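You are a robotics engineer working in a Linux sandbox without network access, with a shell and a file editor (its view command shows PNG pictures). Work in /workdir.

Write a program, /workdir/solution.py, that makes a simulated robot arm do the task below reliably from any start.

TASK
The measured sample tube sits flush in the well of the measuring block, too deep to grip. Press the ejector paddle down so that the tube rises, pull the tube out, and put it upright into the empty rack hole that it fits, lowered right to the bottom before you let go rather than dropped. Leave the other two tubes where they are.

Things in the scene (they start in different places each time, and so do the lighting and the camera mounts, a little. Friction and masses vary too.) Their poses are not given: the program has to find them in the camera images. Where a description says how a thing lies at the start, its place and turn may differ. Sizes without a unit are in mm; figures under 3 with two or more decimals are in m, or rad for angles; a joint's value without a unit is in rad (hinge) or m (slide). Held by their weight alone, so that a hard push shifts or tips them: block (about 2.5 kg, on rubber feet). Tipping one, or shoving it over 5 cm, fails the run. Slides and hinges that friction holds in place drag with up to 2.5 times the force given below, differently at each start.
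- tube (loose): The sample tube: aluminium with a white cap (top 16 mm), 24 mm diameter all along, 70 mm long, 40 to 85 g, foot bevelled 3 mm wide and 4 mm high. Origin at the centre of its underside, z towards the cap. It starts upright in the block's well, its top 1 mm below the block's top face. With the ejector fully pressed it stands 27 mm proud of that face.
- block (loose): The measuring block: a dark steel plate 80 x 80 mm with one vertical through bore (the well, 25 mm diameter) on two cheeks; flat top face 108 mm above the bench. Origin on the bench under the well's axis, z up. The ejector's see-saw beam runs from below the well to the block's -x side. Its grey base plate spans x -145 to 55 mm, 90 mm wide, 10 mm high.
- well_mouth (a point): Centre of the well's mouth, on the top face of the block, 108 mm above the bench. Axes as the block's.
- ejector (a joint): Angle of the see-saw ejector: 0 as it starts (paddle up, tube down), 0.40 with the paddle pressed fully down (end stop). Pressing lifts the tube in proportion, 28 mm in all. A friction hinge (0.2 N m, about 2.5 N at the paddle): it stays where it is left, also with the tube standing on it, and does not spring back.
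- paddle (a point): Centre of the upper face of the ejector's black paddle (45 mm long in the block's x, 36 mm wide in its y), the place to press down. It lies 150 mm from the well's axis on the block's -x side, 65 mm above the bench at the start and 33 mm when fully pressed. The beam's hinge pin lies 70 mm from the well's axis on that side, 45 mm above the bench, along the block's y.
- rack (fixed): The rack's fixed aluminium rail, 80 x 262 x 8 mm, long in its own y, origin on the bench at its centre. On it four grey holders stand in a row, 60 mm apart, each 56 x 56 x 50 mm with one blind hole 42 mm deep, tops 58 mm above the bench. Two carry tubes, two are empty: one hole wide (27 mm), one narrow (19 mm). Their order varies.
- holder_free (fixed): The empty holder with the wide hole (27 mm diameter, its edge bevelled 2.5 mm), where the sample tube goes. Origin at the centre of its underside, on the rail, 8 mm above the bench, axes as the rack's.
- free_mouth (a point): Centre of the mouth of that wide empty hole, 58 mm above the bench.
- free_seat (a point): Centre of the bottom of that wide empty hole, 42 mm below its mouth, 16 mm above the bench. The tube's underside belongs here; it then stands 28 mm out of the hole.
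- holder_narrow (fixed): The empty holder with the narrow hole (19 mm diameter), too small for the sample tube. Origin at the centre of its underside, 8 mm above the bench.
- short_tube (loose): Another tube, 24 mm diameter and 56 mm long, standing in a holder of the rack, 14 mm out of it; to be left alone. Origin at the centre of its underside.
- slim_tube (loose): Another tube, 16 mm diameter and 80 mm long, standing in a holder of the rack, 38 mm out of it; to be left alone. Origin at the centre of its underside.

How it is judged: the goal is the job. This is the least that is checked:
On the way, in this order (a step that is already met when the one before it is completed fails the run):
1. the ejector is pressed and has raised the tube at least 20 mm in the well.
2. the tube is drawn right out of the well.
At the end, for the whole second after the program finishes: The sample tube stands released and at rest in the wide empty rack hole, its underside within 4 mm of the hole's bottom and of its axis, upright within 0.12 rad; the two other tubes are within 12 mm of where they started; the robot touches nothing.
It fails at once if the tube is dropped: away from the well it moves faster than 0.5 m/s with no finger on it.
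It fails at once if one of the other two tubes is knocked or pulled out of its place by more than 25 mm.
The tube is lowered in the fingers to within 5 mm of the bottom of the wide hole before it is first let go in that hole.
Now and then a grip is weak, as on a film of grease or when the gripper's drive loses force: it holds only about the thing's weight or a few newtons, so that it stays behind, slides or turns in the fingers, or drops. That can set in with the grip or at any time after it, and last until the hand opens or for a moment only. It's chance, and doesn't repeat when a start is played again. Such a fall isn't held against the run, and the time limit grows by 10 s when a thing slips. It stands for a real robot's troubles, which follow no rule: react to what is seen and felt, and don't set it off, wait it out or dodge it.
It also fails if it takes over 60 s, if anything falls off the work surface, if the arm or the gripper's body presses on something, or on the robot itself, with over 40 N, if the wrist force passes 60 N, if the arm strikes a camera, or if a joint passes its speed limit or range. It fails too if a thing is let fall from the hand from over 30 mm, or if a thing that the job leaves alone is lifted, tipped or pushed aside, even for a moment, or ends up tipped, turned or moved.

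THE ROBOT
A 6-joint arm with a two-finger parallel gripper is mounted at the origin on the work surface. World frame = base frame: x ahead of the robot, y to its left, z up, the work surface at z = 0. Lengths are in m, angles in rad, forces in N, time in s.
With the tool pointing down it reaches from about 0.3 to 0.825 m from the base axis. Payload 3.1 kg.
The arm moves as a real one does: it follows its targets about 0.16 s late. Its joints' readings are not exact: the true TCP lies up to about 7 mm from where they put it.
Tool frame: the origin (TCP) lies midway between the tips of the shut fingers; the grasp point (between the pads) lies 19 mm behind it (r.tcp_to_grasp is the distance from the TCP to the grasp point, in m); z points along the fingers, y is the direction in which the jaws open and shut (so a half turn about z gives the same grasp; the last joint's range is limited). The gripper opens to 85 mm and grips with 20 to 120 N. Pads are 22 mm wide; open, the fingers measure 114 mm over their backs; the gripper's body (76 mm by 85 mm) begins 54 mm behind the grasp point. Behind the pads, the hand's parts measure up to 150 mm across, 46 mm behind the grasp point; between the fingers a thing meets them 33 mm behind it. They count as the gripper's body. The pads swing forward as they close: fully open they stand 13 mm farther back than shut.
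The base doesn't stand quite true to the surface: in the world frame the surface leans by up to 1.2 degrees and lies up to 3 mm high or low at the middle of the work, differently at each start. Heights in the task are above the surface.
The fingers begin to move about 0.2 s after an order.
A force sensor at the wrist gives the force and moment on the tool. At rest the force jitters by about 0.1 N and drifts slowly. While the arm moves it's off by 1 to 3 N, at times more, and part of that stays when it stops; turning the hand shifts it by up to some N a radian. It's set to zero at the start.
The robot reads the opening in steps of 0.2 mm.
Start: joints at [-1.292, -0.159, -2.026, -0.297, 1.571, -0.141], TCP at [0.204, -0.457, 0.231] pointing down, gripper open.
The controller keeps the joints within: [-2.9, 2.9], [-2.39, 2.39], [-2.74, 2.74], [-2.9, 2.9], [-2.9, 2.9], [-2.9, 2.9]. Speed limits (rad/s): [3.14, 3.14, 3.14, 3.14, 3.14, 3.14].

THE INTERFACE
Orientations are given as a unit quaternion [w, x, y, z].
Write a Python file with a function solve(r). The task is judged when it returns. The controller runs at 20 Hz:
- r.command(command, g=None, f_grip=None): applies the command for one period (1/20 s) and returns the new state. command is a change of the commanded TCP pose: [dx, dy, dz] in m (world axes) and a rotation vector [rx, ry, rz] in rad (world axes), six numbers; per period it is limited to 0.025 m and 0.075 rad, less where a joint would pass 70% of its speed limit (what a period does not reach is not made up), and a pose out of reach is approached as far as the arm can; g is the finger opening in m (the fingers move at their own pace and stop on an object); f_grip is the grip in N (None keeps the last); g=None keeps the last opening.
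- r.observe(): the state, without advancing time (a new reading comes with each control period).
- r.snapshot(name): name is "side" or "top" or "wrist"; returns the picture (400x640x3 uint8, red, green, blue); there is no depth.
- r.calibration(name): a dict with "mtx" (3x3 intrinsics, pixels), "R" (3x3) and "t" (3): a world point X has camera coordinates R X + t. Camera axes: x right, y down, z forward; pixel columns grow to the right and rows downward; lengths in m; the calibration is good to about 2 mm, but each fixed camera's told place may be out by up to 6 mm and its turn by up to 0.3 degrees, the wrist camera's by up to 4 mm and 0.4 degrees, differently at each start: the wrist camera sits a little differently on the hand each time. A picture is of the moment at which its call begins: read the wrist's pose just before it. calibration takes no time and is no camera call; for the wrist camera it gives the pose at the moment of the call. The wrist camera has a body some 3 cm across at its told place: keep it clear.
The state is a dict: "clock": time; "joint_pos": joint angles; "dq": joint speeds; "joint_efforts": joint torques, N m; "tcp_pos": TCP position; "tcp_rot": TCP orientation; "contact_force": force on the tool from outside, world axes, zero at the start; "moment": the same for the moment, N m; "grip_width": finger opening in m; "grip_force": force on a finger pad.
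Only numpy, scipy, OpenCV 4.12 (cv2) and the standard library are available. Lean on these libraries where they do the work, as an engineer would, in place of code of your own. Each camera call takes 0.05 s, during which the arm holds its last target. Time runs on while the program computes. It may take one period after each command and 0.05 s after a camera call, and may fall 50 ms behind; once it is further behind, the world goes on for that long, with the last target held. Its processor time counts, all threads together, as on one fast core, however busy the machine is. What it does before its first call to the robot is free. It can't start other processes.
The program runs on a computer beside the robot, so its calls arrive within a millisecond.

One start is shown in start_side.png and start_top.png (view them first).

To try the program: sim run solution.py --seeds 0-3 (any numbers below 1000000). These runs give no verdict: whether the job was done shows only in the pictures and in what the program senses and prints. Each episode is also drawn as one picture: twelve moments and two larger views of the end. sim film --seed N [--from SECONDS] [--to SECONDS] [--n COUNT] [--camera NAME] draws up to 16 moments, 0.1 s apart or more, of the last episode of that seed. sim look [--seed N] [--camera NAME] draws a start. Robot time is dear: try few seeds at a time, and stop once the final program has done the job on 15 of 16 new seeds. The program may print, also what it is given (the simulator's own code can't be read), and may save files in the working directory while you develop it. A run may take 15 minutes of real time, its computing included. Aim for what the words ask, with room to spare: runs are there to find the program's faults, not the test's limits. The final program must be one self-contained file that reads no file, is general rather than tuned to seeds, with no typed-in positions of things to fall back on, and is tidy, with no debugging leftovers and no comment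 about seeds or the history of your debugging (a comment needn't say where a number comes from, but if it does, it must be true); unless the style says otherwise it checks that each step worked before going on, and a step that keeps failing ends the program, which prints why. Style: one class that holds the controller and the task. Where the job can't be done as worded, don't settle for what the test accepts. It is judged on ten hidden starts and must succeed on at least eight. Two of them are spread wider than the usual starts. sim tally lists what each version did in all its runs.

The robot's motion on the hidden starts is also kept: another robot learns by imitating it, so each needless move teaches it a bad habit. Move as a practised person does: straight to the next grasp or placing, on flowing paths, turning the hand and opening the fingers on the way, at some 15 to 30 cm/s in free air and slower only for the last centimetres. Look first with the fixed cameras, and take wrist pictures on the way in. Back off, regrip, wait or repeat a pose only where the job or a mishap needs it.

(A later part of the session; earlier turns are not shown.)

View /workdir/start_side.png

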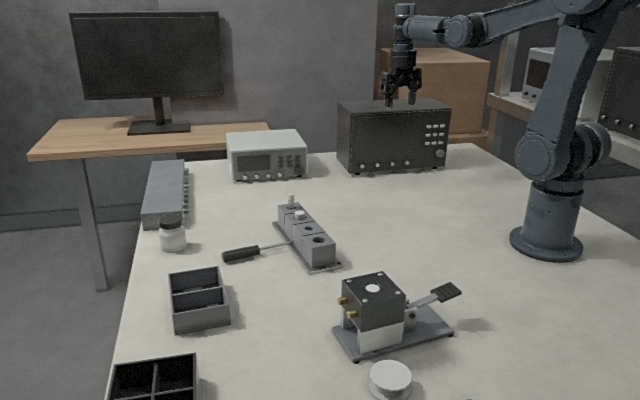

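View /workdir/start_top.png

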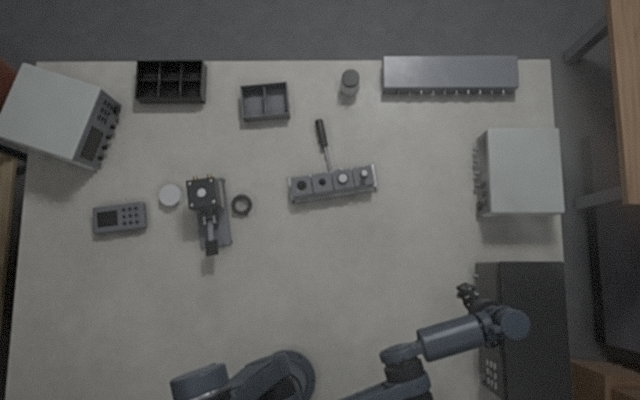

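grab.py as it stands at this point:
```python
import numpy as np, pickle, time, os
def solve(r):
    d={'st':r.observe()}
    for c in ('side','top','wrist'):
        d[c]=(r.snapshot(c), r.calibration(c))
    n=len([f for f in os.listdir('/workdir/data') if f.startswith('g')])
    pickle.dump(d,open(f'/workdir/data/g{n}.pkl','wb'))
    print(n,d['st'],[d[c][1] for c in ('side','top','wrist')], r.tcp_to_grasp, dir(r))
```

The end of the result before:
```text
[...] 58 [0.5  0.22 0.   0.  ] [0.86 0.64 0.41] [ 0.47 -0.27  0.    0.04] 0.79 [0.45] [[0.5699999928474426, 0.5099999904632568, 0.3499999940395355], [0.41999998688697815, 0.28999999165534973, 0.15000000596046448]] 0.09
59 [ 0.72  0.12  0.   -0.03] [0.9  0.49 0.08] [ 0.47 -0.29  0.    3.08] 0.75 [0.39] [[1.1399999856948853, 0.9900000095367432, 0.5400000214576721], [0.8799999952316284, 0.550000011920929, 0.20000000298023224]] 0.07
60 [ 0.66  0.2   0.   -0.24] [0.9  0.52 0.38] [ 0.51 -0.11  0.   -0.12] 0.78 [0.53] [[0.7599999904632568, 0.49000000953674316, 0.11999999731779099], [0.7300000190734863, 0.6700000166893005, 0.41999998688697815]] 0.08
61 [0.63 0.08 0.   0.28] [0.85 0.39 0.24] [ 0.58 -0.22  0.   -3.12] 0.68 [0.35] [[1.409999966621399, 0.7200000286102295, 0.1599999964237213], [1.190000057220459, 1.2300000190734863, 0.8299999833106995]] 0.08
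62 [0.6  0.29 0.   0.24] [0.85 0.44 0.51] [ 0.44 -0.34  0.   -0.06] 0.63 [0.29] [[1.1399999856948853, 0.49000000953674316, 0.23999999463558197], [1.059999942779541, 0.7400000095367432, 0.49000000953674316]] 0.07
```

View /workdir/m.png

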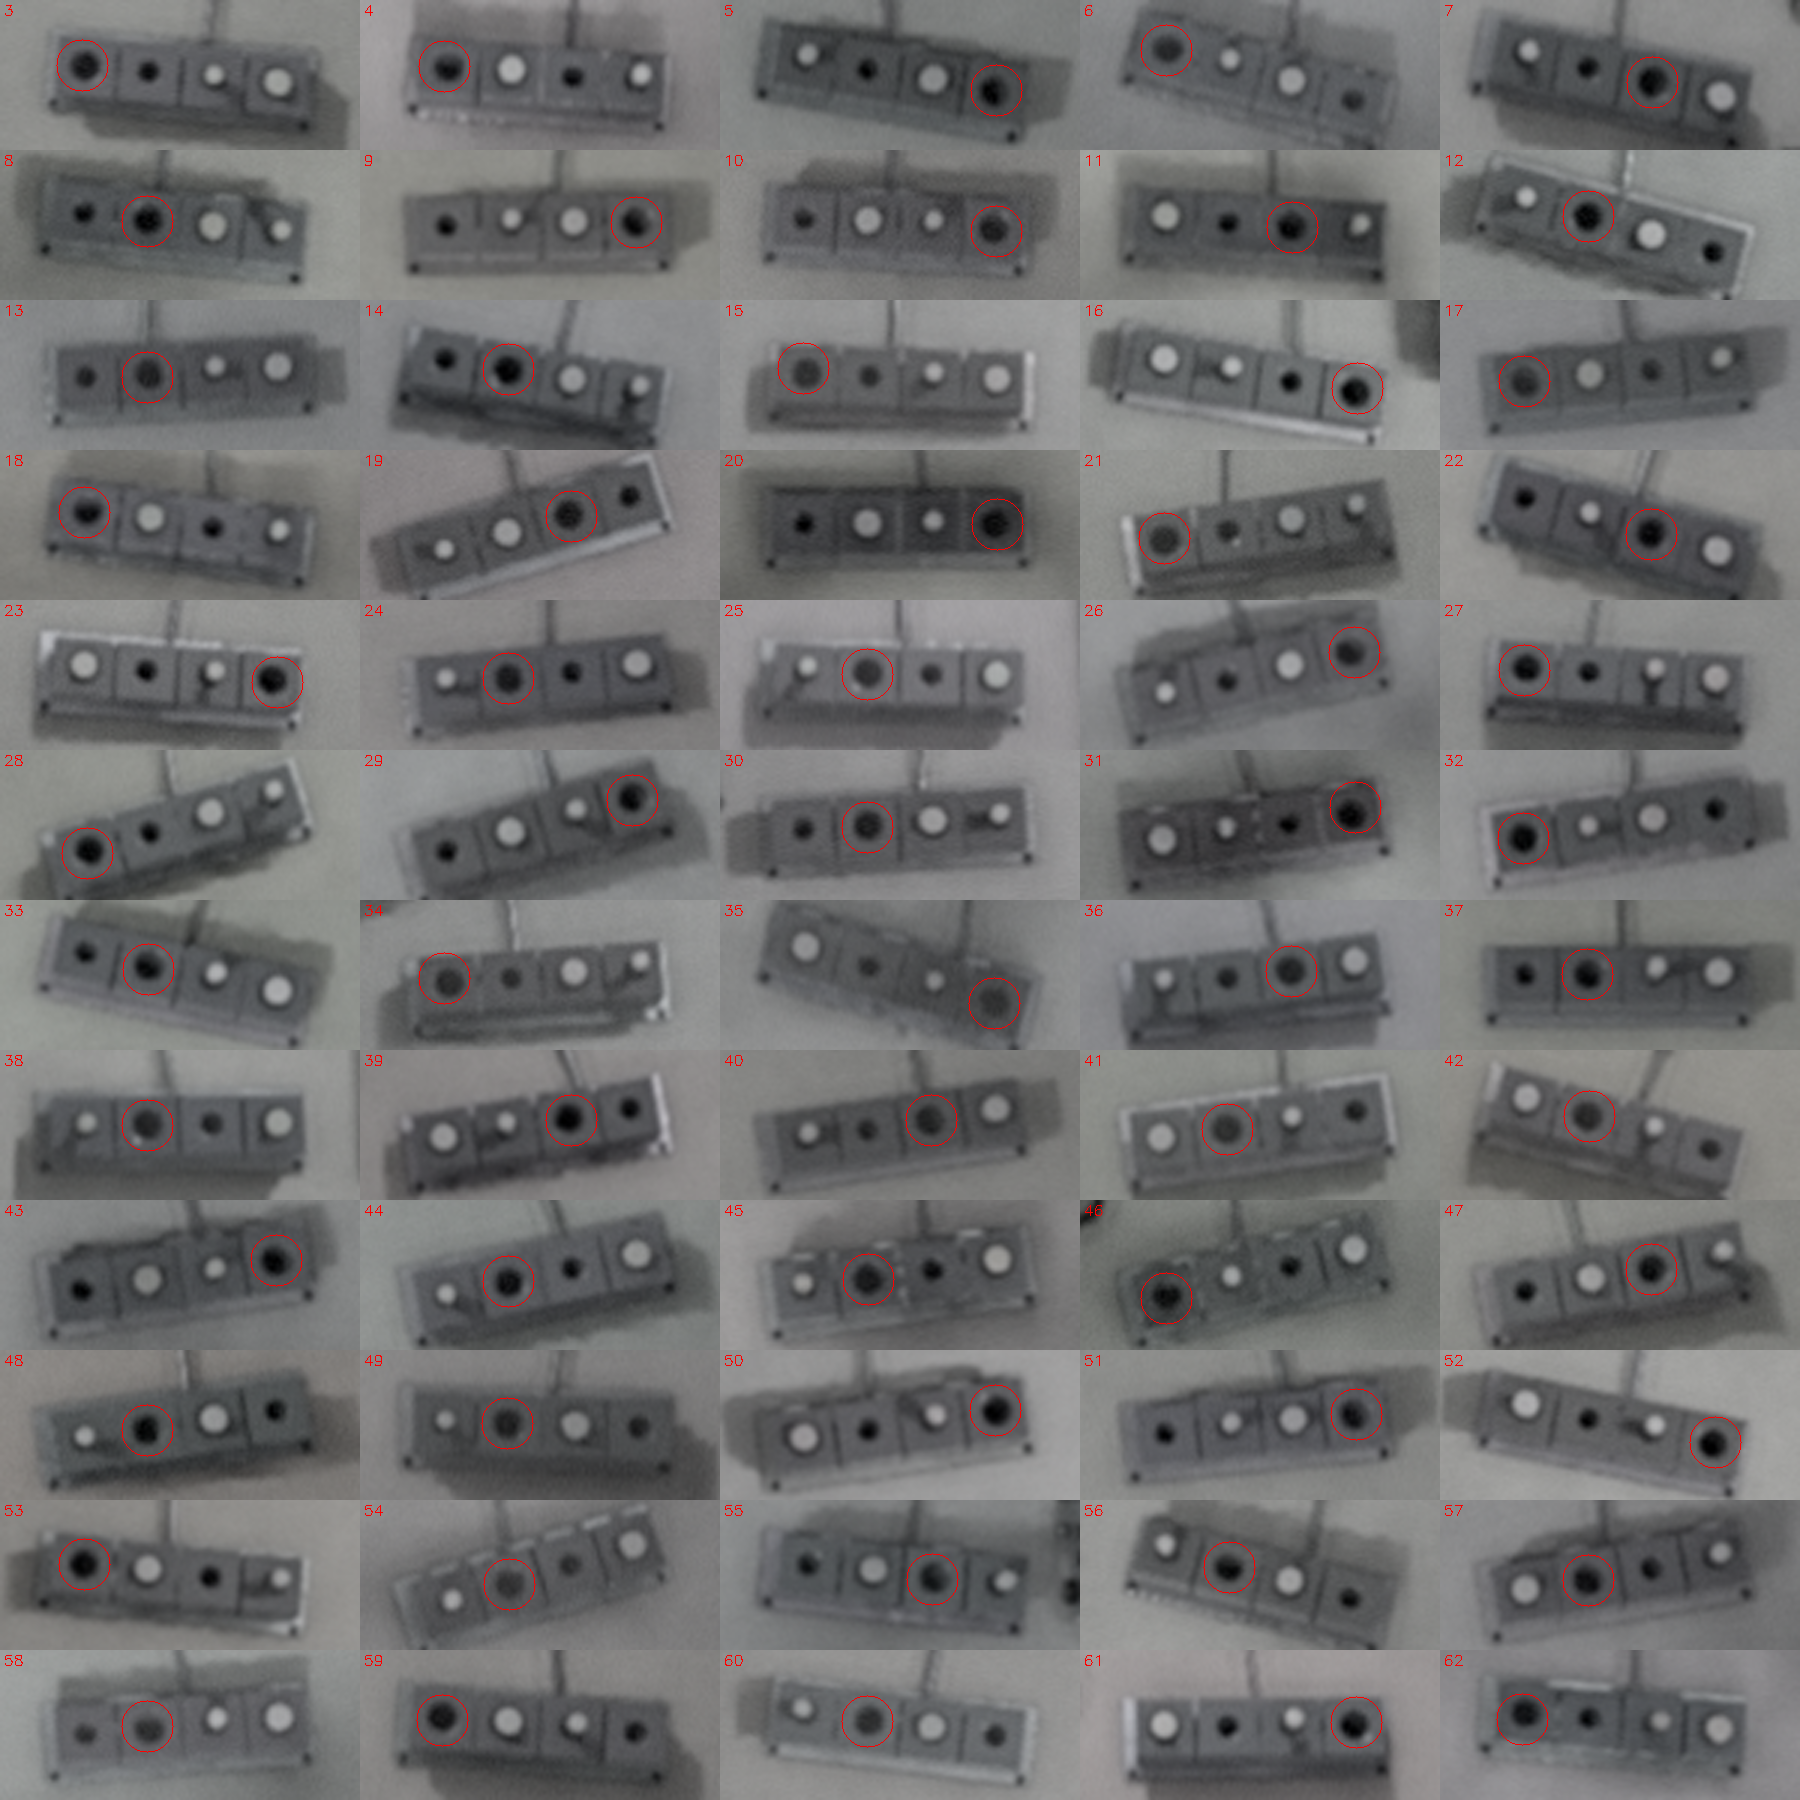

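```bash
cd /workdir; cat top.py | sed '/^if __name__/,$d' > ex.py; cat >> ex.py <<'E'
from scipy.spatial.transform import Rotation as Ro
import os
def down(y): return Ro.from_euler('z',y)*Ro.from_euler('x',np.pi)
def solve(r):
    L=[];S=[]
    cam=r.calibration('top');im=r.snapshot('top');S.append(('top',r.observe(),cam,im))
    S.append(('side',r.observe(),r.calibration('side'),r.snapshot('side')))
    g=np.log(cv2.cvtColor(im,cv2.COLOR_RGB2GRAY).astype('f4')+10)
    uv,w=caps(g,cam);b,q=find_block(g,cam,uv);p,a,bb,wd,q2=find_rack(g,cam,uv)
    st=r.observe();C={'p':st['tcp_pos'].copy(),'R':Ro.from_quat(st['tcp_rot'],scalar_first=True)}
    def step(p,R,g=None):
        s=r.command(np.r_[p-C['p'],(R*C['R'].inv()).as_rotvec()],g,40);C['p']=p.copy();C['R']=R;L.append((s,p.copy(),R.as_quat()));return s
    def snap(t):
        S.append((t,r.observe(),r.calibration('wrist'),r.snapshot('wrist')))
    def go(p,R,T,g=None,t='',ev=5,stop=None):
        p0,R0=C['p'],C['R'];n=int(T*20);w=(R*R0.inv()).as_rotvec()
        for i in range(1,n+1):
            u=i/n;u=u*u*(3-2*u) if not stop else u
            s=step(p0+(p-p0)*u,Ro.from_rotvec(w*u)*R0,g)
            if t and i%ev==0:snap(t)
            if stop and stop(s):break
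    R=down(b[3]);pad=place(np.array([-.15,0,.065]),b)
    go(pad+[0,0,.14],R,3,0.0,'a',6)
    go(pad+[0,0,.02],R,1,0.0,'b',4)
    go(C['p'],R,.4);snap('b0')
    f0=r.observe()['contact_force']
    go(pad+[0,0,-.047],R,2.2,stop=lambda s:s['contact_force'][2]-f0[2]>12)
    go(C['p'],R,.3);snap('p')
    go(pad+[0,0,.12],R,.9,None,'c',6)
    w=place(np.array([0,0,.108]),b)
    go(w+[0,0,.07],R,1,.05,'d',4)
    go(w+[0,0,.04],R,.5,.05,'d',4);go(C['p'],R,.4);snap('d0')
    h=place(np.array([0,SL[wd],.058]),p);y=(p[3]+np.pi/2)%np.pi-np.pi/2
    go(h+[0,0,.14],down(y),2,.024,'e',6)
    go(h+[0,0,.065],down(y),.8,.024,'f',4);go(C['p'],down(y),.4);snap('f0')
    n=len([f for f in os.listdir('/workdir/data') if f.startswith('e')])
    pickle.dump(dict(L=L,S=S,b=b,rack=(p,a,bb,wd)),open(f'/workdir/data/e{n}.pkl','wb'))
E
sim run ex.py --seeds 0,6,25 || sim run ex.py --seeds 0-2
python -c "
import pickle,cv2,numpy as np
d=pickle.load(open('data/e0.pkl','rb'))
S=d['S'][2:];print([s[0] for s in S])
I=[s[3][...,::-1].copy() for s in S]
for i,s in enumerate(S):cv2.putText(I[i],f'{i+2} {s[0]} {s[1][\"tcp_pos\"].round(3)}',(5,20),0,.6,(0,0,255),2)
k=[3,7,9,11,13,15,16,19,21,23,26,27,31,33,-1]
cv2.imwrite('m.png',np.vstack([np.hstack([I[j] for j in k[i:i+3]]) for i in range(0,15,3)]))
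"
```

View /workdir/m.png

```text
seed 0: stopped at 7.18 s: the force at the wrist passed 60 N (7.18 s)
  peaks (forces smoothed over 0.04 s; joint_speed as a share of its limit): {'wrist_N': 60.41, 'joint_speed': 0.32}
seed 6: ran (15.85 s)
  peaks (forces smoothed over 0.04 s; joint_speed as a share of its limit): {'wrist_N': 45.13, 'joint_speed': 0.3}
seed 25: ran (16.0 s)
  peaks (forces smoothed over 0.04 s; joint_speed as a share of its limit): {'wrist_N': 57.32, 'joint_speed': 0.29}
seed 0 drawn, picture: /workdir/pics/film_4_0.png
seed 6 drawn, picture: /workdir/pics/film_4_6.png
seed 25 drawn, picture: /workdir/pics/film_4_25.png
3 run
['a', 'a', 'a', 'a', 'a', 'a', 'a', 'a', 'a', 'a', 'b', 'b', 'b', 'b', 'b', 'b0', 'p', 'c', 'c', 'c', 'd', 'd', 'd', 'd', 'd', 'd', 'd', 'd0', 'e', 'e', 'e', 'e', 'e', 'e', 'f', 'f', 'f', 'f', 'f0']
```

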